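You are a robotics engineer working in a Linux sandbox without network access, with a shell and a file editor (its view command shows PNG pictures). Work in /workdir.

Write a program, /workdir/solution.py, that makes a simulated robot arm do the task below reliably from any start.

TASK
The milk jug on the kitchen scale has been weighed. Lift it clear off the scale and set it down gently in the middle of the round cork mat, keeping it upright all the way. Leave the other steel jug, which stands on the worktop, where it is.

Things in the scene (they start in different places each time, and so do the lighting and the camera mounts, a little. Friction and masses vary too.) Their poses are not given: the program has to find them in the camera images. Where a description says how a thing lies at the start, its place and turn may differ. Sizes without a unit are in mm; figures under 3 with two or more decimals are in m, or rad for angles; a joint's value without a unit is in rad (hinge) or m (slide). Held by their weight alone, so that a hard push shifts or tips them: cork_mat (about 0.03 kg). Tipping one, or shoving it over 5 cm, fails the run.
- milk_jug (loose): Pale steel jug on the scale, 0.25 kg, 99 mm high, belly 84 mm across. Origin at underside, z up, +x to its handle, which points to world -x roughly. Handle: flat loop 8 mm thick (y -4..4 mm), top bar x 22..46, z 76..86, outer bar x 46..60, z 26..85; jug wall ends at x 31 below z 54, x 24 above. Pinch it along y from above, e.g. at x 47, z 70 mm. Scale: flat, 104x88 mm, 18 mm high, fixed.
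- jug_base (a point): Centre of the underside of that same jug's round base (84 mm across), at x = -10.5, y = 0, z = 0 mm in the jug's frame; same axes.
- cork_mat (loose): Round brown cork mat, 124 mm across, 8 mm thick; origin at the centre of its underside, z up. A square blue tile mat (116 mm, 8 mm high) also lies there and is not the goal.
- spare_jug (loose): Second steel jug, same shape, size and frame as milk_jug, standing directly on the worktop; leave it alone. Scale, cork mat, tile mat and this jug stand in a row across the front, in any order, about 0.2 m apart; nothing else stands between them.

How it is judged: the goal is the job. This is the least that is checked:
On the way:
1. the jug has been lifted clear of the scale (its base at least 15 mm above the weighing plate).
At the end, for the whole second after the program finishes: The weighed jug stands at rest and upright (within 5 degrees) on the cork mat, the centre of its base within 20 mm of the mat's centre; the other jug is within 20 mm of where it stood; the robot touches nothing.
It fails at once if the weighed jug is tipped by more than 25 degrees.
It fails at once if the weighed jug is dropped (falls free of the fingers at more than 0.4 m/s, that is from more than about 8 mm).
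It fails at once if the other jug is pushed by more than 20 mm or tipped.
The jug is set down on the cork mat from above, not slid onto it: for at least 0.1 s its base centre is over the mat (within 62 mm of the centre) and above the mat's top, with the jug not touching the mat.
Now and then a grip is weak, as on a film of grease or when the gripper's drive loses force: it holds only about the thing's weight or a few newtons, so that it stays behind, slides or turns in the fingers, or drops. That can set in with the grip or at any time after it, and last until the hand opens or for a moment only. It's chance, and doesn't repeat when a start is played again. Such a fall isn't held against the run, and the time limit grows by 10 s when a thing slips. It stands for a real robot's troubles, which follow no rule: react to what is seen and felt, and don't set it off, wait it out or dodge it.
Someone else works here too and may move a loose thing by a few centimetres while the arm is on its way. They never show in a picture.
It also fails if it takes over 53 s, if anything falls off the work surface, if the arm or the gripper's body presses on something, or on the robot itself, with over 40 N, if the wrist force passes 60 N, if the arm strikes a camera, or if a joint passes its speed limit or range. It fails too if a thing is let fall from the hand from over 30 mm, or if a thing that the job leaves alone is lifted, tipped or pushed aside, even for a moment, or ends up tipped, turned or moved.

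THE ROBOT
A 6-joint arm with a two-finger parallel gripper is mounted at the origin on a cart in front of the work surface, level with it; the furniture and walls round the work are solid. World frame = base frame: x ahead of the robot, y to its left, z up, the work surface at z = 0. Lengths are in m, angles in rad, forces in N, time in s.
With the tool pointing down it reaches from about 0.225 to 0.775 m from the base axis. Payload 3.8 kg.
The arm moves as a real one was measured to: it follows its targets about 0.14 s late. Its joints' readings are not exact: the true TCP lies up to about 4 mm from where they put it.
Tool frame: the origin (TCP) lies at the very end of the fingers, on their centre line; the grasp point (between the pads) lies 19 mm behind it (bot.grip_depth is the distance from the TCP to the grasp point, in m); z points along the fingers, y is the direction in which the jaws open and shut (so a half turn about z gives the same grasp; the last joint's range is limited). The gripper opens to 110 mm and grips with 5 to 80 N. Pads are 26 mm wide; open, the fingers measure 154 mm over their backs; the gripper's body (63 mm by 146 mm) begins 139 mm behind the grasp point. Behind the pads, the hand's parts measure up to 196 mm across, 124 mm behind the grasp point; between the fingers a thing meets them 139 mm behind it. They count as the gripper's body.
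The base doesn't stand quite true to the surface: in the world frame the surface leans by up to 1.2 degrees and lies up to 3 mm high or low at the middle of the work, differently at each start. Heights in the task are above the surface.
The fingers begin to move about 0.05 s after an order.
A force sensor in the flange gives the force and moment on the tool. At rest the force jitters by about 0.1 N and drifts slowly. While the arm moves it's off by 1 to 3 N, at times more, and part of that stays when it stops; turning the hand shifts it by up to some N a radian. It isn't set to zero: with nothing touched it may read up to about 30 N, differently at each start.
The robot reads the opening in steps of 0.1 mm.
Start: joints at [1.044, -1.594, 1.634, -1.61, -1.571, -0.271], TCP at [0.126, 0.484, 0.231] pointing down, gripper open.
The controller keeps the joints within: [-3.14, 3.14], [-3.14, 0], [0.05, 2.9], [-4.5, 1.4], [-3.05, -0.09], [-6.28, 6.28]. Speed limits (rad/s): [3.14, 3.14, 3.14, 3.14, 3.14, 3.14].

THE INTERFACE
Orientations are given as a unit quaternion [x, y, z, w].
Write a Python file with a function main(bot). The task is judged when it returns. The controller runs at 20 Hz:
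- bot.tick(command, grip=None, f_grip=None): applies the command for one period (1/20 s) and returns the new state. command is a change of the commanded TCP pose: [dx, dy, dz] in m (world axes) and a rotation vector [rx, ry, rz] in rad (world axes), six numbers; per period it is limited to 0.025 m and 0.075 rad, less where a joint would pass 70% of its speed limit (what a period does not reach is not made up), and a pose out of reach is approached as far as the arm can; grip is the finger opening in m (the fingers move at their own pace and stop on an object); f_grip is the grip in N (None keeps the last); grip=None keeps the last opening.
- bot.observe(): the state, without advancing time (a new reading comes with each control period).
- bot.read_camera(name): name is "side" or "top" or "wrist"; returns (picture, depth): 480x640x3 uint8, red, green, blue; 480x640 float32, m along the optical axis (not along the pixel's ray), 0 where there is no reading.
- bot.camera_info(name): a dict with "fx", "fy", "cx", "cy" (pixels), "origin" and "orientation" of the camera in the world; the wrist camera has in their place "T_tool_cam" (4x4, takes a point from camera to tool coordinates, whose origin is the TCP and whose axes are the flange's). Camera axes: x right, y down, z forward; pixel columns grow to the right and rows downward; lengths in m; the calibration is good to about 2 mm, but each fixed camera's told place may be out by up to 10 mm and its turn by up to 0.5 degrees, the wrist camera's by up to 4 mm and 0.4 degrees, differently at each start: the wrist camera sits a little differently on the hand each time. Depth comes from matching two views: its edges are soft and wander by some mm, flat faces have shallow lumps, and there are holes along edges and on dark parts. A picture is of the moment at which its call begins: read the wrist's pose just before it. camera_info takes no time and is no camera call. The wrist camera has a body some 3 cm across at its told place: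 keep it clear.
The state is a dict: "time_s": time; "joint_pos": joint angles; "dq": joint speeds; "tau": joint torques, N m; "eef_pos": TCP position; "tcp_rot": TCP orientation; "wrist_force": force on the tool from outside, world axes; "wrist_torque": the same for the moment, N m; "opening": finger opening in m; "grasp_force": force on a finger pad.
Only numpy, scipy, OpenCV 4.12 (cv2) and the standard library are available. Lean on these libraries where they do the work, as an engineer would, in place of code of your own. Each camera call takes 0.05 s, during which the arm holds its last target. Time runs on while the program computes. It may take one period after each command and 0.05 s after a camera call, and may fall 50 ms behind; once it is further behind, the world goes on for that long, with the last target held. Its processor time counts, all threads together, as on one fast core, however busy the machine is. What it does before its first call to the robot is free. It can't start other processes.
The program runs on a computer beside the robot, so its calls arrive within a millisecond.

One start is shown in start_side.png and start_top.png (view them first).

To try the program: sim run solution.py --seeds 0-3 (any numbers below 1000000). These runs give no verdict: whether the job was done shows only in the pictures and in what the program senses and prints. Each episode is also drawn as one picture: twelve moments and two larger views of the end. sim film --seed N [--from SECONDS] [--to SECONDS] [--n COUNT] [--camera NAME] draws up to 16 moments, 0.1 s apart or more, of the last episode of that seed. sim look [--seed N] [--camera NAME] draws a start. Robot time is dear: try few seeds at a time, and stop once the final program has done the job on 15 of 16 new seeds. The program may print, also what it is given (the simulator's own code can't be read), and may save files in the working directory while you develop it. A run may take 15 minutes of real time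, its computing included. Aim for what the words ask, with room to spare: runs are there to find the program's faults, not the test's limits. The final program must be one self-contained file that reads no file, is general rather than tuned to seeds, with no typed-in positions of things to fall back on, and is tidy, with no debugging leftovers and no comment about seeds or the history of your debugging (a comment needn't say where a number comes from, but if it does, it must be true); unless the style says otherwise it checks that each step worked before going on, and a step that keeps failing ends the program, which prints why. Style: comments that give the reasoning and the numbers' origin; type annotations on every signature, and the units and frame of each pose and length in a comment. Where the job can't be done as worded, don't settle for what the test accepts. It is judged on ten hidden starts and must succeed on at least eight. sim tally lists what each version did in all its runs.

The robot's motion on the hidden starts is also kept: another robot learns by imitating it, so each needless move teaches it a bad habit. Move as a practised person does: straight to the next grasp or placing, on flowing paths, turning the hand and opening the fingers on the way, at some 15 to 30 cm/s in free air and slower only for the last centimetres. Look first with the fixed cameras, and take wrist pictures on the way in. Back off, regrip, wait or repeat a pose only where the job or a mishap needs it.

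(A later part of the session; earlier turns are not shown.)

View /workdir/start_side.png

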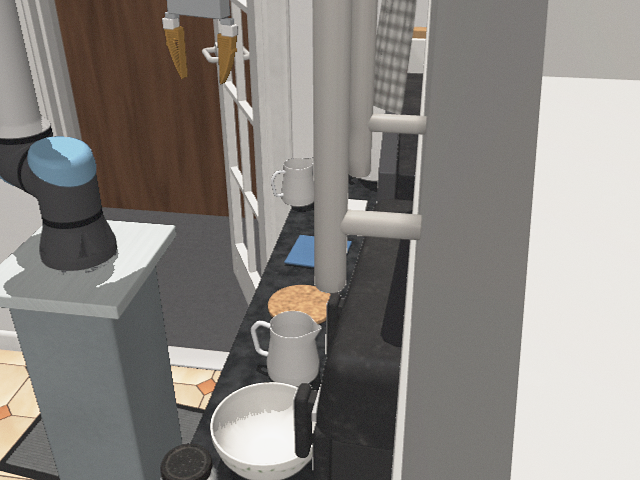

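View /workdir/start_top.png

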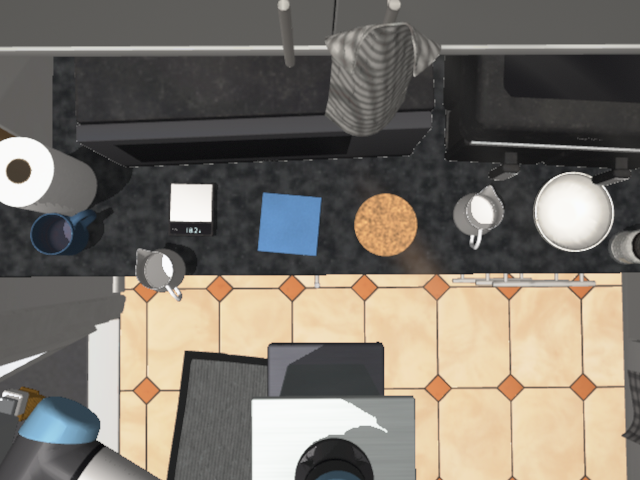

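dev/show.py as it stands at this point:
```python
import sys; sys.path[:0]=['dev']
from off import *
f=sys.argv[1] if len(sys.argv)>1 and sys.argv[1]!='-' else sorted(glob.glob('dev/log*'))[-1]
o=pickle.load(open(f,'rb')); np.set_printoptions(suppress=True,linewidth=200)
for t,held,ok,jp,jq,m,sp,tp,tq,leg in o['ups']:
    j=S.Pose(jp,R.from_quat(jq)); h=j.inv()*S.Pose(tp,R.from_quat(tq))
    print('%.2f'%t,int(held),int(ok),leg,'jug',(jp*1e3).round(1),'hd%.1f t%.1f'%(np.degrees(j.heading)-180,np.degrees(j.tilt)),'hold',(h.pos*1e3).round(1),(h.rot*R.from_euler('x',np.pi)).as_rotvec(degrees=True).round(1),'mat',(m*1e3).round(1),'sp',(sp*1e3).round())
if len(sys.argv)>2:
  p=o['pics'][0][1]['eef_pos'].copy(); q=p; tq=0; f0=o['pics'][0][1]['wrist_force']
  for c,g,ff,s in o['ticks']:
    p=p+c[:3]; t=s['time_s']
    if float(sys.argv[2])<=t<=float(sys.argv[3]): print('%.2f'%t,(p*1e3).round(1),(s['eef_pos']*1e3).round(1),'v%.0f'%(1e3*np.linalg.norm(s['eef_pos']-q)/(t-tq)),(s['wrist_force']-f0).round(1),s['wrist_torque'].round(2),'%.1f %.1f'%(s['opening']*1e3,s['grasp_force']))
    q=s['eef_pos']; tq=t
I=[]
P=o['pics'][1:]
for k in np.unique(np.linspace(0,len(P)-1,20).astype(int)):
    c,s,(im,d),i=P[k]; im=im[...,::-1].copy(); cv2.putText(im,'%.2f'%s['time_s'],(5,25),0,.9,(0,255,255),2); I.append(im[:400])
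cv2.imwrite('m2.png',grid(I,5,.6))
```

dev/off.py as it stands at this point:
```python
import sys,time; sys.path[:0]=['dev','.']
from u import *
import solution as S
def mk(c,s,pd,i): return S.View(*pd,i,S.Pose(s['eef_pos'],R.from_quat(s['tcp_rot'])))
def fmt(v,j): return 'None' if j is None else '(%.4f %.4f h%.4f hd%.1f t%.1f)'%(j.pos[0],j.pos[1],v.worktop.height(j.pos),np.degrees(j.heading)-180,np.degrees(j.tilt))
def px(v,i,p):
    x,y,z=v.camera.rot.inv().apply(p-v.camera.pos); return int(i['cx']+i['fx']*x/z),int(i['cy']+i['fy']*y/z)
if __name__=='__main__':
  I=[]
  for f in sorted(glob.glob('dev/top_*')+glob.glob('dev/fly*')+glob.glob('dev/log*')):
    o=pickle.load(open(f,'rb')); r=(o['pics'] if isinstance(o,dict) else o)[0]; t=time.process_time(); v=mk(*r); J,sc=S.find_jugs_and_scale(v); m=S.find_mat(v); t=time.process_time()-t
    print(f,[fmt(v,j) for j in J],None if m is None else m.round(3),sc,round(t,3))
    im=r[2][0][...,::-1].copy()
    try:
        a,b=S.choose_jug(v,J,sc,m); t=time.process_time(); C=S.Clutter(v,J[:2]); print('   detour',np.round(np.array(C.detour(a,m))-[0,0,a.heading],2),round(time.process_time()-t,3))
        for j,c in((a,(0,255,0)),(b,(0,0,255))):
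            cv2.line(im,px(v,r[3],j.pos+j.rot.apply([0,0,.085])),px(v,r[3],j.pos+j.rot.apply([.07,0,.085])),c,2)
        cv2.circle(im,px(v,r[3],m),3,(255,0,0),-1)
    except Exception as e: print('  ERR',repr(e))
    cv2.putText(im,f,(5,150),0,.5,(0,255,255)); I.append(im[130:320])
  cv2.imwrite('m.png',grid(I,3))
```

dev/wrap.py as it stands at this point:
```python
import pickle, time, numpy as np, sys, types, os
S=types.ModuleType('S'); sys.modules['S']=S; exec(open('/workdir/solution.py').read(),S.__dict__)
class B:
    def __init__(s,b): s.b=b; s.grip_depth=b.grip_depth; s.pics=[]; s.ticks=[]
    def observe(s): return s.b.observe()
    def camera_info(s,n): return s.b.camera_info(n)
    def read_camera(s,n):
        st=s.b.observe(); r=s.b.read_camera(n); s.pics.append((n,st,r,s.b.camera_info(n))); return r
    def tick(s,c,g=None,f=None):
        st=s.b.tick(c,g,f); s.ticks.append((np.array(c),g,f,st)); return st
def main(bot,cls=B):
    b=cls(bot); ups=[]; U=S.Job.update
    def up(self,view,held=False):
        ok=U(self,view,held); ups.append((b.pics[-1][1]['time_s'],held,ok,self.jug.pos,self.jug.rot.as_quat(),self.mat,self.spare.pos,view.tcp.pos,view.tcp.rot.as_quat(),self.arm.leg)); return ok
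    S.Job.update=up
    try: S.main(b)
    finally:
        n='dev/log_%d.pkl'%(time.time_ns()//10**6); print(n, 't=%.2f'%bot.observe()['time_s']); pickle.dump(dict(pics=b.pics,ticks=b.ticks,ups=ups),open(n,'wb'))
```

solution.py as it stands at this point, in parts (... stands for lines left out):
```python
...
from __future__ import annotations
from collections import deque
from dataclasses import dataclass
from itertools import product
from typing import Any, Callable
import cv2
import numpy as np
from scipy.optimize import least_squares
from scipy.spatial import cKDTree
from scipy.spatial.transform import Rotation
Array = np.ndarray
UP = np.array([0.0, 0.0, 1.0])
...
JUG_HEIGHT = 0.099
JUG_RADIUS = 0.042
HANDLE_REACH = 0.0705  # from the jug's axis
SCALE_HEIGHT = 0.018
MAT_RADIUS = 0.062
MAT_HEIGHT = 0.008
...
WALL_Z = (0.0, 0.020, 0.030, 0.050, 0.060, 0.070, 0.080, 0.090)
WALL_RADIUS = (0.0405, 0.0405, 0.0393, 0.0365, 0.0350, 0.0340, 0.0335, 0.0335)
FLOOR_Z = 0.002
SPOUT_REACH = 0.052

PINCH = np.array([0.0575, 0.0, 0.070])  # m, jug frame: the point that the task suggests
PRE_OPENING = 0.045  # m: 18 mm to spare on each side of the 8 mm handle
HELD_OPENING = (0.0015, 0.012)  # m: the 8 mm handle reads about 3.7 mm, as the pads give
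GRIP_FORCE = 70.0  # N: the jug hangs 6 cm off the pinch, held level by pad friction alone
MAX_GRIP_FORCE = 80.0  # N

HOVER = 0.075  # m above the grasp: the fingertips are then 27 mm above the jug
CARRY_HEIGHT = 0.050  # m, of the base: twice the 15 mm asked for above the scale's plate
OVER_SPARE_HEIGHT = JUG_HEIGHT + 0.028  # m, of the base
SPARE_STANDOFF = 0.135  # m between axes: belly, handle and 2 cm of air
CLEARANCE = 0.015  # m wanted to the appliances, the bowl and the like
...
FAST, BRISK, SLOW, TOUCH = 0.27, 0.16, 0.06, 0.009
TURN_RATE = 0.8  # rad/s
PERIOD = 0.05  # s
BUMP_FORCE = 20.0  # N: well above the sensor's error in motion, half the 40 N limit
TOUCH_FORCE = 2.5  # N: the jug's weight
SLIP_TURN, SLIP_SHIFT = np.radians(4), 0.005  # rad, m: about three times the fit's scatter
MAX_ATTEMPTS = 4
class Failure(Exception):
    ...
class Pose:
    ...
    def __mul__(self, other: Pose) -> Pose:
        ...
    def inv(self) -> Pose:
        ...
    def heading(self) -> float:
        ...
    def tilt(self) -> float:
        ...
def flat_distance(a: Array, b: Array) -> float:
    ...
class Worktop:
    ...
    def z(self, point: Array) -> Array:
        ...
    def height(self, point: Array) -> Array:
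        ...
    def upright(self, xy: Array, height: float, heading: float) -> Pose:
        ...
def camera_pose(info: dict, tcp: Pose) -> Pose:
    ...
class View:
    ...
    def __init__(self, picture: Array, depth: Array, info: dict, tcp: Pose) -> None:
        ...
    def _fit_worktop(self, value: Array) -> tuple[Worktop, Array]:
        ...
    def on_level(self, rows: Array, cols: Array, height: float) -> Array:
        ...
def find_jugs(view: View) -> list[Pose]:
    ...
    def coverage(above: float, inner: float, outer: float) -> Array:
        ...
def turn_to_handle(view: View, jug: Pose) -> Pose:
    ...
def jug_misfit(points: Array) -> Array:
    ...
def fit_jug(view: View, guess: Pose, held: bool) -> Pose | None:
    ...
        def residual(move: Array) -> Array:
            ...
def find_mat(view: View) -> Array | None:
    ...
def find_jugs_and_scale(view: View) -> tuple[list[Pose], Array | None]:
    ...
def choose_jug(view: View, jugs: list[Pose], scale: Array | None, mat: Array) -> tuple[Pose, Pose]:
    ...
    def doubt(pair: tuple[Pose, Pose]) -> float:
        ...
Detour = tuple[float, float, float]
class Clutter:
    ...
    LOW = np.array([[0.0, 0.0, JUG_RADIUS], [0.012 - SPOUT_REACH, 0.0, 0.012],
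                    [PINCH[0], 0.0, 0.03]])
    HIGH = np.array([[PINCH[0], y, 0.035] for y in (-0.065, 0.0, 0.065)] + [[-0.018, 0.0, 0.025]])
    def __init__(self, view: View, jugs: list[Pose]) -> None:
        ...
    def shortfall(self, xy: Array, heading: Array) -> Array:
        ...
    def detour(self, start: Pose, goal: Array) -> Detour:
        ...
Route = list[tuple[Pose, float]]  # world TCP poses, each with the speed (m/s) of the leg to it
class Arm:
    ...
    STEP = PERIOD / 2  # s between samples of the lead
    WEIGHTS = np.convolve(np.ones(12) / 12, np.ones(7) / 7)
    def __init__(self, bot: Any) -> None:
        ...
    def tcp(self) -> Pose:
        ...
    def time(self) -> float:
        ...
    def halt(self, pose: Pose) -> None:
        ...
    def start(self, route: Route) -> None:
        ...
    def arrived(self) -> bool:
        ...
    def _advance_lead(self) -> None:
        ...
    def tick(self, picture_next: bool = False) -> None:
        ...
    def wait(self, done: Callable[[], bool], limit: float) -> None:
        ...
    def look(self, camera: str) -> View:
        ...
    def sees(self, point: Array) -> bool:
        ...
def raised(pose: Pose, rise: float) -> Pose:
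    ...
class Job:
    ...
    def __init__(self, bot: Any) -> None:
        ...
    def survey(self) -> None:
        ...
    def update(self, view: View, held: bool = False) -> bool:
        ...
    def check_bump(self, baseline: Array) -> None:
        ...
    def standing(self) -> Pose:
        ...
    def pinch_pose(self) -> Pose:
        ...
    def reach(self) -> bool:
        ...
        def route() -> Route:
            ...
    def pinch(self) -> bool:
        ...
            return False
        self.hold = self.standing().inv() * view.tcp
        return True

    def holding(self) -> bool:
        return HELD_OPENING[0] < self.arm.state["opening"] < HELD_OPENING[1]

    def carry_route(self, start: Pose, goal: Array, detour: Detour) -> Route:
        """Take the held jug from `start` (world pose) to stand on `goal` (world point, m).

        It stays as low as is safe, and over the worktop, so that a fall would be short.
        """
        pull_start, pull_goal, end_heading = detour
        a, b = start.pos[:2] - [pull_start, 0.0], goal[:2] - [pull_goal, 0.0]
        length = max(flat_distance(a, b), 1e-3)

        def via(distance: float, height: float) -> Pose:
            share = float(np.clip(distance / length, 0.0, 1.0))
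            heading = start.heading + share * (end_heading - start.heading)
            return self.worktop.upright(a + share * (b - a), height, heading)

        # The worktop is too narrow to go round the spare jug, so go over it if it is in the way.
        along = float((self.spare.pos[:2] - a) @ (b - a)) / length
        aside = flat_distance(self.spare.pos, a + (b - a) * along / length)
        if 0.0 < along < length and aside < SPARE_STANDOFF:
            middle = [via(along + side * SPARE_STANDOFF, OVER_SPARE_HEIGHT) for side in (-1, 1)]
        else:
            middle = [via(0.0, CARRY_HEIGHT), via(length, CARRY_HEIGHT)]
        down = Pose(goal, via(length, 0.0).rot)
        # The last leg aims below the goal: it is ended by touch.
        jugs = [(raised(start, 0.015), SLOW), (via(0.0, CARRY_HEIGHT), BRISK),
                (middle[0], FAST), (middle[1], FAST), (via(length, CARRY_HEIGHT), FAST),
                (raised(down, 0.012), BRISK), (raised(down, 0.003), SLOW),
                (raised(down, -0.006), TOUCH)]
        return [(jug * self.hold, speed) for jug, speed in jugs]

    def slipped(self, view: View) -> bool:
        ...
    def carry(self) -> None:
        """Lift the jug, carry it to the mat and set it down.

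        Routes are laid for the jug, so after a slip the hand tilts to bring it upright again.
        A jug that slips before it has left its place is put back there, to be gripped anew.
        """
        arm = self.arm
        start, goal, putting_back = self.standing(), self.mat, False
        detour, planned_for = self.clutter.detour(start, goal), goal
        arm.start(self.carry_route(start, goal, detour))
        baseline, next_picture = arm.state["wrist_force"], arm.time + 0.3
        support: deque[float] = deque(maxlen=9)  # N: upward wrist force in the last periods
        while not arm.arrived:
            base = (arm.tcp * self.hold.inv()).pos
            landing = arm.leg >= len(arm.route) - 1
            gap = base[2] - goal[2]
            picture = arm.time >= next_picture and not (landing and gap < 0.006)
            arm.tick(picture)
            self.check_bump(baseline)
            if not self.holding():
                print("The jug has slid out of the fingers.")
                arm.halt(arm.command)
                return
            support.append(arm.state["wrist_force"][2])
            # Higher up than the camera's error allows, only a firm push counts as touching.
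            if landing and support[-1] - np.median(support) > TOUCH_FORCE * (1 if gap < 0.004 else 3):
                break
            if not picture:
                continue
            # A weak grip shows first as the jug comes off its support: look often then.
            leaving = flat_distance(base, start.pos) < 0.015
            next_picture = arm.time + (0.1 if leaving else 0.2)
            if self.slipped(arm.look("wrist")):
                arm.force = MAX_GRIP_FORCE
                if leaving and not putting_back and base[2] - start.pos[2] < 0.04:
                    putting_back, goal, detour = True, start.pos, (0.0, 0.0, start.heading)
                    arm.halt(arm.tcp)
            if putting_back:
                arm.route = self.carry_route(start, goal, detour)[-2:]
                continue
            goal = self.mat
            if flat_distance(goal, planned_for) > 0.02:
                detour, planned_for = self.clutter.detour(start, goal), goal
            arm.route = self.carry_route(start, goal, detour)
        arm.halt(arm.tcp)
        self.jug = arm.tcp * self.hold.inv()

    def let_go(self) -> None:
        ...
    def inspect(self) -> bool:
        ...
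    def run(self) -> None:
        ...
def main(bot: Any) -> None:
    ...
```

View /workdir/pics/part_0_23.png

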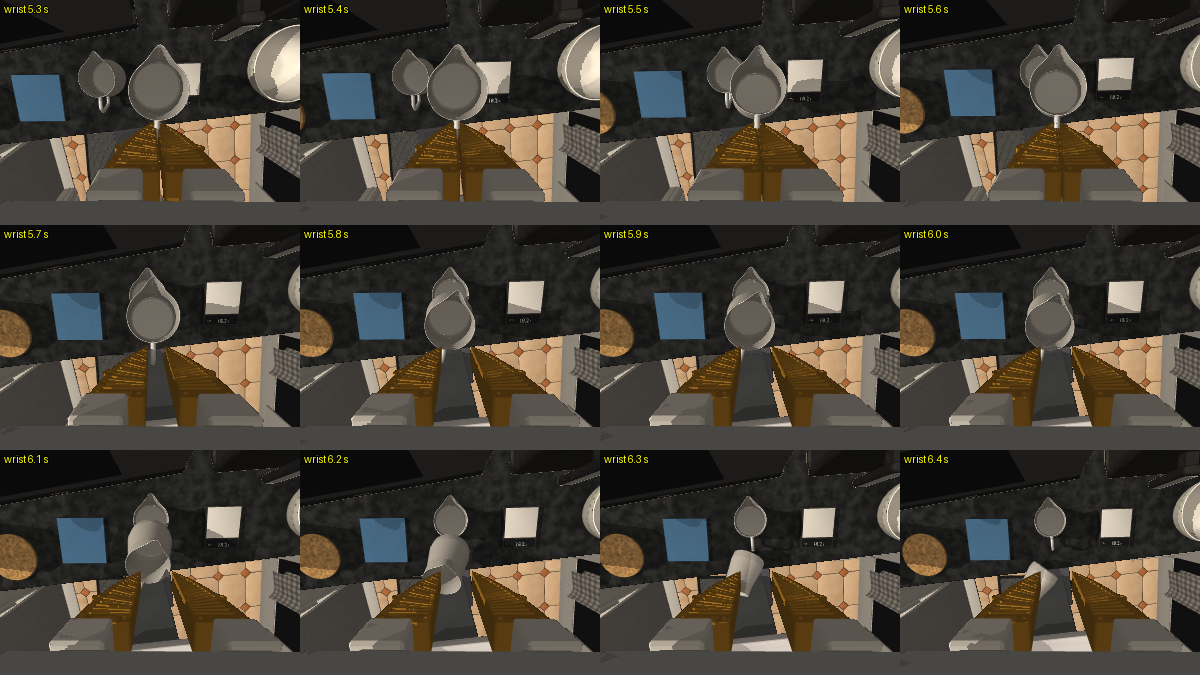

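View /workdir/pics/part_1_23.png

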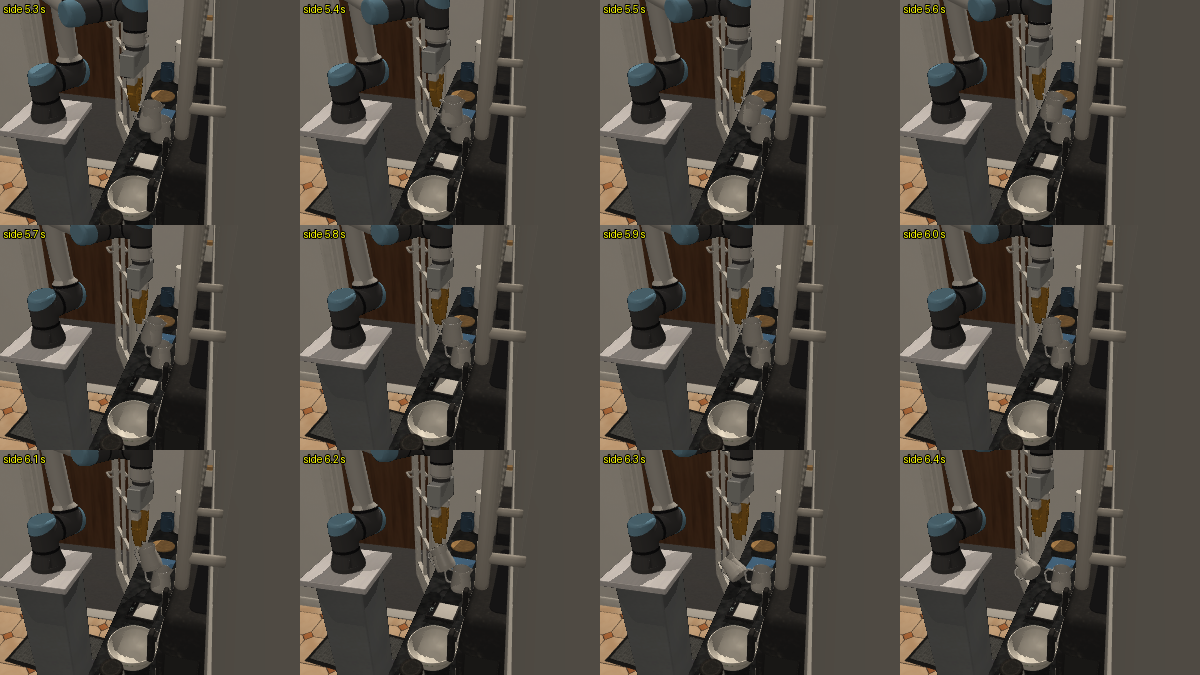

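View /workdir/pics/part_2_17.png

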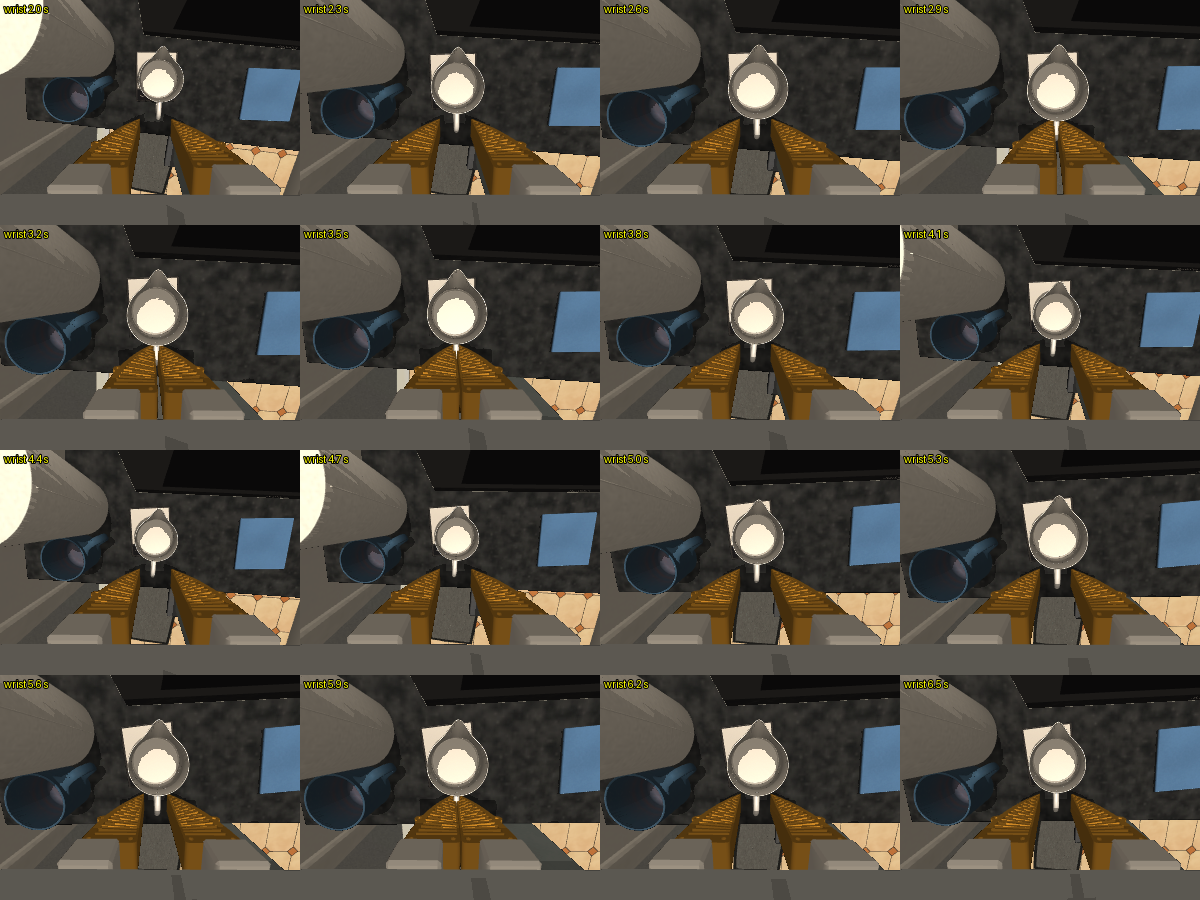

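```bash
cd /workdir; python3 - <<'E'
s=open('solution.py').read()
def rep(a,b):
    global s
    assert s.count(a)==1,(a,s.count(a)); s=s.replace(a,b)
rep("GRIP_FORCE = 70.0  # N: the jug hangs 6 cm off the pinch, held level by pad friction alone\nMAX_GRIP_FORCE = 80.0  # N",
"# N. Pad friction alone keeps the jug level, 6 cm off the pinch; but at 70 N the thin handle\n# can sink into the pads and twist.\nGRIP_FORCE, FIRM_GRIP_FORCE = 30.0, 42.0")
rep("MAX_GRIP_FORCE","FIRM_GRIP_FORCE")
rep("HELD_OPENING = (0.0015, 0.012)  # m: the 8 mm handle reads about 3.7 mm, as the pads give","HELD_OPENING = (0.002, 0.012)  # m: the 8 mm handle reads less, as the pads give")
rep('''            picture = arm.time >= next_picture and not (landing and gap < 0.006)
            arm.tick(picture)
            self.check_bump(baseline)
            if not self.holding():
                print("The jug has slid out of the fingers.")
                arm.halt(arm.command)
                return
''','''            picture = arm.time >= next_picture and not (landing and gap < 0.006)
            arm.tick(picture)
            self.check_bump(baseline)
            if not self.holding() and self.lost():
                print("The jug has slid out of the fingers.")
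                arm.halt(arm.command)
                self.jug = arm.tcp * self.hold.inv()
                return
''')
rep('''    def carry_route(''','''    def lost(self) -> bool:
        """Whether the camera agrees that the jug has left the fingers: opening them on a
        false alarm would drop it."""
        view = self.arm.look("wrist")
        if not self.update(view, held=True):
            return True
        # Fingertips above the handle's top bar (86 mm up) hold nothing.
        return (self.jug.inv() * view.tcp).pos[2] > 0.086

    def carry_route(''')
open('solution.py','w').write(s)
s=open('dev/wrap.py').read()
s=s.replace("pickle.dump(dict(pics=b.pics,","pickle.dump(dict(pics=b.pics if len(b.pics)<28 else [b.pics[k] for k in np.unique(np.linspace(0,len(b.pics)-1,27).astype(int))],")
open('dev/wrap.py','w').write(s)
E
for s in 17 23; do sim run dev/wrap.py --seeds $s | grep -v -e '^1 run' -e printed; done; python3 dev/show.py - 4.0 6.3;  python3 -c "
import pickle,glob
for f in sorted(glob.glob('dev/log*'))[-2:]:
    o=pickle.load(open(f,'rb')); a=[t[3]['opening']*1e3 for t in o['ticks'] if t[3]['grasp_force']>20]; print(f,min(a),max(a))"
```

```text
seed 17: ran (9.09 s, 0.19 s of it while the program computed)
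  peaks (forces smoothed over 0.04 s; joint_speed as a share of its limit): {'wrist_N': 4.87, 'joint_speed': 0.23}
    The jug stands 2 mm from the mat's centre, tilted 0.8 deg.
    Done.
    dev/log_1799224310016.pkl t=7.71
seed 17 drawn, picture: /workdir/pics/film_24_17.png
seed 23: ran (18.11 s, 0.36 s of it while the program computed)
  peaks (forces smoothed over 0.04 s; joint_speed as a share of its limit): {'wrist_N': 12.09, 'joint_speed': 0.29}; upsets: ['cork_mat was moved 27 mm at 14.0 s']
    The jug slips in the fingers, by 6 deg and 11 mm.
    The jug stands 524 mm from the mat's centre, tilted 0.4 deg.
    The jug slips in the fingers, by 3 deg and 5 mm.
    The jug stands 524 mm from the mat's centre, tilted 0.9 deg.
    The jug stands 1 mm from the mat's centre, tilted 0.5 deg.
    Done.
    dev/log_1799224405748.pkl t=16.75
seed 23 drawn, picture: /workdir/pics/film_25_23.png
2.50 0 1 0 jug [ 497.6 -228.8   27.5] hd-7.1 t0.8 hold [ 157.3 -163.7  144.7] [-0.4  0.9 18. ] mat [482.9 295.6   6.9] sp [530. -71.   7.]
2.75 0 1 0 jug [ 498.4 -228.4   27.2] hd-7.5 t0.6 hold [ 128.8 -113.3  138.2] [-0.2  0.7 12.1] mat [482.9 295.6   6.9] sp [529. -67.   7.]
3.00 0 1 1 jug [ 499.4 -227.9   27.2] hd-7.6 t0.7 hold [ 92.9 -54.  131.9] [0.1 0.2 5.6] mat [482.9 295.6   6.9] sp [528. -62.   7.]
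3.25 0 1 2 jug [ 500.4 -227.1   27.5] hd-7.0 t0.6 hold [ 65.2 -10.2 118.3] [ 0.7 -0.1  0.6] mat [482.9 295.6   6.9] sp [527. -58.   7.]
3.50 0 1 2 jug [ 500.7 -227.7   27.4] hd-6.8 t0.7 hold [59.  -0.3 86.2] [ 0.2 -0.1 -0.7] mat [482.9 295.6   6.9] sp [523. -61.   7.]
3.75 0 1 3 jug [ 501.2 -227.9   27.3] hd-7.4 t0.7 hold [58.5 -0.1 62.3] [ 0.3 -0.3  0.2] mat [482.9 295.6   6.9] sp [523. -61.   7.]
4.20 1 1 3 jug [ 501.1 -227.9   27.4] hd-6.8 t0.7 hold [57.6 -0.5 51. ] [-0.   0.  -0.5] mat [482.9 295.6   6.9] sp [523. -61.   7.]
4.55 1 1 2 jug [ 499.  -227.4   28.3] hd-7.8 t1.5 hold [57.   0.4 51.5] [0.1 1.7 0.4] mat [482.9 295.6   6.9] sp [523. -61.   7.]
4.70 1 1 2 jug [ 492.5 -226.4   31.5] hd-9.1 t6.0 hold [55.1  1.5 52. ] [-0.   6.3  1.7] mat [482.9 295.6   6.9] sp [523. -61.   7.]
4.80 1 1 0 jug [ 493.6 -225.9   42.4] hd-7.1 t5.5 hold [55.6 -0.3 52. ] [-0.2  5.8 -0.3] mat [482.9 295.6   6.9] sp [523. -61.   7.]
4.90 1 1 1 jug [ 493.  -226.4   37.4] hd-8.5 t5.9 hold [55.2  1.  52.2] [-0.2  6.4  1.2] mat [482.9 295.6   6.9] sp [523. -61.   7.]
4.95 1 1 1 jug [ 492.8 -226.6   33.8] hd-7.4 t5.8 hold [55.1 -0.1 52.3] [-0.4  6.5  0.2] mat [482.9 295.6   6.9] sp [523. -61.   7.]
5.05 1 1 1 jug [ 493.6 -226.7   31.3] hd-6.0 t5.0 hold [55.1 -1.2 52.1] [-0.1  6.4 -1. ] mat [482.9 295.6   6.9] sp [523. -61.   7.]
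5.15 1 1 1 jug [ 496.2 -227.3   30.6] hd-8.5 t3.3 hold [55.3  1.7 52.3] [-0.3  6.   2. ] mat [482.9 295.6   6.9] sp [523. -61.   7.]
5.25 1 1 1 jug [ 498.2 -227.8   29.7] hd-5.5 t2.1 hold [55.3 -0.6 52.1] [-0.4  6.3 -0.4] mat [482.9 295.6   6.9] sp [523. -61.   7.]
5.35 1 1 1 jug [ 499.6 -228.    29. ] hd-5.9 t1.1 hold [55.2  0.2 52.1] [-0.3  6.4  0.5] mat [482.9 295.6   6.9] sp [523. -61.   7.]
5.45 1 1 1 jug [ 500.3 -228.5   28.2] hd-4.7 t1.2 hold [55.4 -0.8 51.9] [-0.5  6.5 -0.6] mat [482.9 295.6   6.9] sp [523. -61.   7.]
5.55 1 1 1 jug [ 500.7 -228.3   27.3] hd-5.6 t1.0 hold [55.3  0.2 52.2] [-0.3  6.3  0.4] mat [482.9 295.6   6.9] sp [523. -61.   7.]
5.65 1 1 1 jug [ 501.9 -228.1   27.4] hd-3.2 t1.3 hold [55.6 -1.9 52. ] [-0.1  5.6 -1.9] mat [482.9 295.6   6.9] sp [523. -61.   7.]
6.70 0 1 1 jug [ 502.5 -228.1   27.2] hd-7.1 t0.4 hold [ 56.2   2.  120.5] [0.3 6.3 1.9] mat [482.9 295.6   6.9] sp [528. -59.   7.]
6.80 0 1 0 jug [ 502.2 -228.5   27.2] hd-7.5 t0.5 hold [ 56.3   2.4 124. ] [0.1 6.5 2.4] mat [482.9 295.6   6.9] sp [527. -60.   7.]
7.05 0 1 1 jug [ 502.5 -228.    27.2] hd-7.3 t0.3 hold [ 56.9   1.7 124.9] [0.3 4.7 1.6] mat [482.9 295.6   6.9] sp [524. -59.   7.]
7.30 0 1 2 jug [ 503.4 -228.    27.3] hd-7.0 t0.7 hold [ 57.6   0.9 109.4] [ 0.1  0.7 -0.1] mat [482.9 295.6   6.9] sp [526. -60.   7.]
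7.55 0 1 3 jug [ 503.9 -228.3   27.4] hd-7.5 t0.7 hold [58.5  0.3 77.2] [ 0.2 -0.2  0.2] mat [482.9 295.6   6.9] sp [525. -58.   7.]
7.80 0 1 3 jug [ 503.7 -228.3   27.4] hd-6.8 t0.4 hold [58.3 -0.8 57.6] [ 0.2  0.1 -0.4] mat [482.9 295.6   6.9] sp [525. -58.   7.]
8.15 1 1 3 jug [ 504.  -228.6   27.5] hd-7.4 t0.8 hold [57.7  0.  51.2] [-0.1 -0.   0.2] mat [482.9 295.6   6.9] sp [525. -58.   7.]
8.55 1 1 2 jug [ 500.  -227.5   29.1] hd-7.2 t2.8 hold [56.7  0.3 51.4] [0.  3.1 0.2] mat [482.9 295.6   6.9] sp [525. -58.   7.]
8.70 1 1 1 jug [ 495.2 -227.3   33.7] hd-7.3 t6.2 hold [55.2  0.1 51.9] [-0.1  6.5  0.1] mat [482.9 295.6   6.9] sp [525. -58.   7.]
8.80 1 1 1 jug [ 496.8 -227.9   30.5] hd-7.3 t5.0 hold [55.6 -0.1 52. ] [-0.2  5.4  0.2] mat [482.9 295.6   6.9] sp [525. -58.   7.]
8.85 1 1 1 jug [ 498.6 -228.3   29.7] hd-7.1 t3.8 hold [56.1 -0.3 51.7] [-0.4  4.4  0.1] mat [482.9 295.6   6.9] sp [525. -58.   7.]
8.95 1 1 1 jug [ 500.  -227.9   28.9] hd-8.6 t2.6 hold [56.3  1.5 51.7] [-0.1  3.7  1.6] mat [482.9 295.6   6.9] sp [525. -58.   7.]
9.05 1 1 1 jug [ 501.  -228.5   28.4] hd-7.3 t2.1 hold [56.3  0.2 51.9] [-0.4  3.7  0.2] mat [482.9 295.6   6.9] sp [525. -58.   7.]
9.15 1 1 1 jug [ 501.6 -228.3   28.1] hd-4.7 t1.5 hold [56.2 -2.3 51.7] [ 0.1  4.  -2.4] mat [482.9 295.6   6.9] sp [525. -58.   7.]
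9.25 1 1 1 jug [ 502.7 -228.1   27.7] hd-7.4 t0.8 hold [56.4  0.5 51.8] [0.2 3.9 0.2] mat [482.9 295.6   6.9] sp [525. -58.   7.]
9.35 1 1 1 jug [ 503.2 -228.    27.4] hd-8.0 t0.4 hold [56.4  1.2 51.7] [0.3 3.5 0.8] mat [482.9 295.6   6.9] sp [525. -58.   7.]
9.50 1 1 1 jug [ 504.1 -228.1   27.2] hd-7.6 t0.6 hold [56.5  1.2 51.7] [0.3 3.1 0.5] mat [482.9 295.6   6.9] sp [525. -58.   7.]
10.55 0 1 1 jug [ 504.4 -228.4   27.3] hd-6.6 t0.9 hold [ 55.8   1.1 121. ] [ 0.1  2.9 -0.6] mat [482.9 295.6   6.9] sp [525. -57.   7.]
10.65 0 1 1 jug [ 503.9 -228.1   27.3] hd-7.5 t0.5 hold [ 55.8   1.5 124.6] [0.4 3.2 0.3] mat [482.9 295.6   6.9] sp [528. -57.   7.]
10.90 0 1 1 jug [ 504.3 -228.2   27.3] hd-7.7 t0.7 hold [ 56.1   1.6 124.5] [0.3 2.1 0.7] mat [482.9 295.6   6.9] sp [525. -58.   7.]
11.15 0 1 2 jug [ 504.8 -228.7   27.3] hd-7.1 t1.0 hold [57.   0.6 99.7] [-0.1  0.   0.1] mat [482.9 295.6   6.9] sp [525. -58.   7.]
11.40 0 1 3 jug [ 504.8 -228.1   27.3] hd-7.1 t0.5 hold [57.7 -0.2 72.3] [ 0.3 -0.  -0.4] mat [482.9 295.6   6.9] sp [523. -60.   7.]
11.65 0 1 3 jug [ 504.7 -228.2   27.4] hd-7.1 t0.4 hold [57.9 -0.2 55.3] [ 0.2  0.2 -0.2] mat [482.9 295.6   6.9] sp [523. -60.   7.]
12.00 1 1 3 jug [ 505.  -228.1   27.4] hd-6.5 t0.5 hold [57.8 -0.7 51. ] [ 0.2  0.1 -0.7] mat [482.9 295.6   6.9] sp [523. -60.   7.]
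12.35 1 1 2 jug [ 502.2 -228.4   28.5] hd-7.7 t1.9 hold [57.   0.3 51.1] [-0.4  2.   0.5] mat [482.9 295.6   6.9] sp [523. -60.   7.]
12.50 1 1 2 jug [ 501.5 -228.2   35.7] hd-8.5 t2.3 hold [56.9  0.9 51.2] [-0.4  2.4  1.4] mat [482.9 295.6   6.9] sp [523. -60.   7.]
12.65 1 1 3 jug [ 501.1 -226.4   52.9] hd-9.2 t2.6 hold [56.9  1.  51.3] [-0.7  2.6  2. ] mat [482.9 295.6   6.9] sp [523. -60.   7.]
12.80 1 1 3 jug [ 501.  -217.1   81.6] hd-7.5 t2.5 hold [56.8 -0.3 51.4] [-0.4  2.6  0.3] mat [482.9 295.6   6.9] sp [524. -60.   7.]
12.95 1 1 3 jug [ 501.2 -199.7  111.9] hd-8.2 t2.2 hold [57.1  0.4 51.5] [-0.4  2.3  1. ] mat [482.9 295.6   6.9] sp [525. -58.   7.]
13.20 1 1 3 jug [ 498.7 -146.2  131.9] hd-9.6 t2.4 hold [56.9  1.3 51.2] [-0.9  2.3  2.4] mat [482.9 295.6   6.9] sp [525. -61.   7.]
13.45 1 1 3 jug [495.6 -80.2 132.1] hd-7.0 t2.6 hold [56.9 -2.  51.2] [-0.9  2.4 -0.2] mat [480.5 298.   11.7] sp [525. -61.   7.]
13.70 1 1 4 jug [492.7 -12.9 131.4] hd-8.5 t2.7 hold [57.  -0.5 51. ] [-0.9  2.5  1.4] mat [479.7 301.   11.8] sp [525. -61.   7.]
13.95 1 1 4 jug [489.6  54.4 128.3] hd-8.7 t2.3 hold [57.   0.1 51.3] [-0.8  2.1  1.6] mat [478.9 301.5  11.8] sp [523. -75.   7.]
14.20 1 1 4 jug [485.8 119.5 112.8] hd-8.0 t2.6 hold [57.  -0.5 51.1] [-0.8  2.4  0.8] mat [499.3 318.4  11.8] sp [523. -75.   7.]
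14.45 1 1 4 jug [482.7 183.2  91.2] hd-9.4 t2.6 hold [56.8  0.9 51.1] [-0.8  2.5  2.2] mat [498.7 318.9  11.9] sp [523. -75.   7.]
14.70 1 1 5 jug [486.2 246.9  70.9] hd-8.6 t2.4 hold [56.8  0.1 51.4] [-0.7  2.3  1.4] mat [497.9 319.2  11.9] sp [523. -75.   7.]
14.95 1 1 7 jug [493.4 302.9  48.9] hd-7.6 t2.2 hold [56.8  0.7 51.2] [-0.2  2.4  0.5] mat [497.5 319.3  12. ] sp [523. -75.   7.]
15.20 1 1 7 jug [494.5 318.6  21.7] hd-7.3 t2.3 hold [56.9  0.3 51.4] [-0.1  2.5  0.1] mat [497.5 319.4  12. ] sp [523. -75.   7.]
16.65 0 1 1 jug [497.  318.9  11.9] hd-8.0 t0.5 hold [ 56.7   0.9 120.4] [0.2 0.1 0.9] mat [497.2 319.7  12.1] sp [523. -75.   7.]
4.00 [ 443.6 -220.1   78.1] [ 443.3 -220.    79.3] v20 [-3.  -5.1  0.2] [ 0.04 -0.1  -0.55] 45.0 0.0
4.05 [ 443.7 -220.    78. ] [ 443.4 -220.    78.7] v12 [-2.7 -5.2  0.7] [ 0.02 -0.07 -0.57] 35.8 0.0
4.10 [ 443.8 -219.9   78. ] [ 443.5 -220.    78.4] v7 [-2.9 -4.9  0.3] [ 0.02 -0.08 -0.55] 19.1 0.0
4.15 [ 443.9 -219.8   78. ] [ 443.6 -220.    78.2] v4 [-2.7 -4.6  1.2] [ 0.4  -0.05 -0.56] 6.7 1.5
4.20 [ 443.9 -219.8   78. ] [ 443.7 -220.    78.1] v2 [-3.6 -5.   2.2] [ 0.07  0.22 -0.57] 4.5 30.0
4.30 [ 443.9 -219.8   78.4] [ 443.8 -219.9   78.1] v1 [-3.6 -5.2  2.2] [ 0.08  0.21 -0.55] 4.5 30.0
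4.35 [ 443.9 -219.8   79. ] [ 443.9 -219.9   78.2] v1 [-2.7 -5.6  0. ] [-0.02 -0.08 -0.56] 3.2 28.6
4.40 [ 443.9 -219.8   80.1] [ 443.9 -219.8   78.3] v4 [-2.5 -5.1 -1.2] [ 0.04 -0.22 -0.56] 3.4 24.9
4.45 [ 443.9 -219.8   81.8] [ 443.8 -219.7   78.8] v10 [-2.7 -5.4 -1.9] [ 0.06 -0.19 -0.56] 3.5 24.5
4.50 [ 443.8 -219.9   84. ] [ 443.8 -219.7   79.7] v18 [-2.4 -5.  -1.5] [ 0.04 -0.2  -0.55] 3.5 24.5
4.55 [ 443.8 -219.9   88.9] [ 443.8 -219.7   81.1] v28 [-2.  -5.  -1.9] [ 0.04 -0.2  -0.55] 3.4 24.4
4.65 [ 443.7 -219.4   96.2] [ 443.8 -219.8   85.9] v48 [-2.2 -5.2 -1.7] [ 0.   -0.19 -0.55] 3.0 30.1
4.70 [ 443.6 -217.7  106.5] [ 443.6 -219.5   88.9] v61 [-2.5 -5.5 -5.2] [ 0.04  0.07 -0.57] 2.9 30.0
4.80 [ 443.7 -219.6   88.7] [ 443.7 -218.6   99.4] v105 [-2.8 -4.   1.4] [ 0.21  0.05 -0.55] 2.0 42.0
4.90 [ 444.1 -220.1   87.3] [ 443.9 -219.2   94.9] v45 [-2.8 -5.4 -3.5] [ 0.11  0.14 -0.57] 1.9 42.0
5.05 [ 444.8 -221.    85.1] [ 443.7 -219.7   88. ] v46 [-2.5 -4.8 -2.6] [ 0.11  0.14 -0.55] 1.9 42.0
5.15 [ 445.5 -221.8   82.6] [ 444.4 -220.4   85.9] v23 [-2.4 -4.8 -2.2] [ 0.13  0.23 -0.53] 1.9 42.0
5.25 [ 445.9 -222.2   81. ] [ 444.9 -221.2   83.6] v25 [-2.6 -5.  -2.9] [ 0.13  0.39 -0.55] 1.9 42.0
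5.35 [ 445.9 -222.3   80. ] [ 445.3 -221.7   81.6] v21 [-2.9 -4.8 -2. ] [ 0.09  0.47 -0.55] 1.9 42.0
5.45 [ 445.9 -222.3   79.1] [ 445.5 -222.    80.3] v14 [-2.6 -5.2 -2.5] [ 0.09  0.48 -0.56] 1.9 42.0
5.55 [ 445.9 -222.3   78.2] [ 445.6 -222.1   79.3] v10 [-3.  -4.9 -2.3] [ 0.1   0.49 -0.56] 1.9 42.0
5.65 [ 445.9 -222.3   77.3] [ 445.7 -222.2   78.6] v8 [-3.5 -4.5  1.8] [ 0.1   0.52 -0.56] 1.9 42.0
5.75 [ 445.7 -222.2   78.6] [ 445.9 -222.4   78. ] v6 [-4.  -4.7  4.9] [ 0.08  0.54 -0.56] 2.0 42.0
5.80 [ 445.7 -222.2   78.6] [ 445.9 -222.3   78. ] v2 [-2.8 -4.8  0.1] [ 0.08  0.23 -0.54] 11.1 0.0
5.85 [ 445.7 -222.2   78.6] [ 445.8 -222.3   78.2] v4 [-2.6 -4.7  0.6] [ 0.08  0.21 -0.55] 27.9 0.0
5.90 [ 445.7 -222.2   78.7] [ 445.8 -222.2   78.4] v4 [-2.4 -4.4  0.5] [ 0.06  0.2  -0.55] 39.0 0.0
5.95 [ 445.7 -222.2   79.5] [ 445.8 -222.2   78.5] v3 [-2.7 -4.5  0.6] [ 0.06  0.2  -0.56] 43.0 0.0
6.00 [ 445.7 -222.2   81.2] [ 445.7 -222.2   78.8] v6 [-2.5 -4.9  0.3] [ 0.07  0.21 -0.54] 44.3 0.0
6.05 [ 445.7 -222.2   84.2] [ 445.7 -222.2   79.5] v14 [-3.  -5.3  0.1] [ 0.06  0.21 -0.56] 44.7 0.0
6.10 [ 445.7 -222.2   88.6] [ 445.7 -222.1   80.9] v29 [-3.  -5.2 -0.1] [ 0.07  0.2  -0.56] 44.9 0.0
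6.15 [ 445.7 -222.2   94.2] [ 445.6 -222.1   83.4] v49 [-2.4 -5.3 -0. ] [ 0.09  0.2  -0.55] 45.0 0.0
6.20 [ 445.7 -222.2  101. ] [ 445.6 -222.1   87. ] v72 [-2.1 -5.2 -0.1] [ 0.07  0.2  -0.54] 45.0 0.0
6.25 [ 445.7 -222.2  108.6] [ 445.6 -222.1   91.8] v96 [-2.7 -5.4 -0.4] [ 0.07  0.21 -0.56] 45.0 0.0
6.30 [ 445.7 -222.2  116.6] [ 445.7 -222.2   97.8] v119 [-2.6 -5.1 -0.7] [ 0.1   0.21 -0.54] 45.0 0.0
dev/log_1799224310016.pkl 4.531999999999999 4.635
dev/log_1799224405748.pkl 1.8539999999999999 4.531999999999999
```

```bash
cd /workdir; python3 -c "
import sys; sys.path[:0]=['dev']
from off import *
V=np.zeros((800,1600,3),np.uint8); cols=[(255,255,255),(0,0,255),(0,255,0),(255,100,0),(0,255,255),(255,0,255),(255,255,0),(100,100,255),(99,200,99)]
for n,f in enumerate(sorted(glob.glob('dev/log*'))[1:]):
  o=pickle.load(open(f,'rb')); out=[]
  for c,s,(im,d),i in o['pics'][1:6]:
    if abs(s['opening']-.045)>.001: continue
    P=cloud(d,i,i['T_tool_cam']); h,sa,v=cv2.split(cv2.cvtColor(im,cv2.COLOR_RGB2HSV))
    m=(d>0)&(sa>150)&(h>10)&(h<30)&(P[...,2]<.01)&(P[...,2]>-.13); m=cv2.erode(m.astype(np.uint8),np.ones((3,3)))>0; Q=P[m]
    if n in (0,2,3):
      V[(750+Q[:,2]*5000).astype(int).clip(0,799),(300+Q[:,0]*5000).astype(int).clip(0,599)]=cols[n]; V[(750+Q[:,2]*5000).astype(int).clip(0,799),(1100+Q[:,1]*5000).astype(int).clip(0,1599)]=cols[n]
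    q=Q[(Q[:,2]>-.06)&(Q[:,2]<-.015)]
    out.append([np.median(q[abs(q[:,1])>.027,0]),(np.percentile(q[q[:,1]>0,1],5)+np.percentile(q[q[:,1]<0,1],95))/2,np.percentile(Q[:,2],99.9)])
  T=o['ticks']; k=[j for j,t in enumerate(T) if t[3]['grasp_force']>15][0]
  print(f,(np.mean(out,0)*1e3).round(1),(np.std(out,0)*1e3).round(1),'dF at close',(T[k][3]['wrist_force']-T[k-3][3]['wrist_force']).round(1),[round(t[3]['opening']*1e3,1) for t in T[k:k+40:3]])
for k in range(0,1600,50): cv2.line(V,(k,0),(k,800),(0,50,0)); cv2.line(V,(0,k),(1600,k),(0,50,0))
cv2.imwrite('m.png',V)
"
```

View /workdir/m.png

```text
dev/log_1799223920301.pkl [-12.4  -2.5  -8.4] [0.  0.1 0.8] dF at close [-0.4  0.3  0.7] [3.7, 3.7, 3.7, 3.7, 3.7, 3.7, 3.7, 3.7, 3.7, 3.7, 3.7, 3.7, 3.7, 29.6]
dev/log_1799224032446.pkl [ -8.9   0.  -10.8] [0.1 0.1 0.3] dF at close [-1.6  0.7  3.1] [3.5, 3.5, 3.5, 3.5, 3.5, 3.5, 3.5, 3.5, 3.5, 3.5, 3.5, 3.5, 12.8, 43.1]
dev/log_1799224121077.pkl [ -9.6   0.3 -12.5] [0.1 0.1 0.9] dF at close [-0.9  0.8  2. ] [3.5, 3.5, 3.5, 3.5, 3.5, 3.5, 3.5, 1.2, 38.8, 44.7, 45.0, 45.0, 45.0, 45.0]
dev/log_1799224158999.pkl [-8.4  0.8 -7.3] [0.  0.1 0.7] dF at close [-0.1 -0.1  0.5] [3.7, 3.7, 3.7, 3.7, 3.7, 3.7, 3.7, 3.7, 3.7, 3.7, 3.7, 3.7, 3.7, 3.7]
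dev/log_1799224184896.pkl [-10.9   1.8  -9.4] [0.1 0.1 0.7] dF at close [-0.9 -0.4  1.2] [3.6, 3.6, 3.6, 3.6, 3.6, 3.6, 3.6, 3.6, 3.6, 3.6, 3.6, 3.6, 29.5, 44.3]
dev/log_1799224214806.pkl [ -7.2   1.2 -10.6] [0.1 0.1 0.6] dF at close [-0.6  0.3  0.4] [3.5, 3.5, 3.5, 3.5, 3.5, 3.5, 3.5, 3.5, 3.5, 3.5, 3.5, 3.5, 3.5, 3.5]
dev/log_1799224310016.pkl [-13.1   1.1 -10.7] [0.1 0.1 1.1] dF at close [ 0.2 -0.4  0.4] [4.6, 4.6, 4.5, 4.5, 4.5, 4.6, 4.5, 4.5, 4.6, 4.5, 4.6, 4.5, 4.5, 4.6]
dev/log_1799224405748.pkl [ -9.7   0.3 -11.5] [0.1 0.1 1.9] dF at close [-0.9  0.2  1.4] [4.5, 3.4, 3.4, 2.0, 1.9, 1.9, 2.0, 39.0, 44.7, 45.0, 45.0, 45.0, 45.0, 45.0]
```

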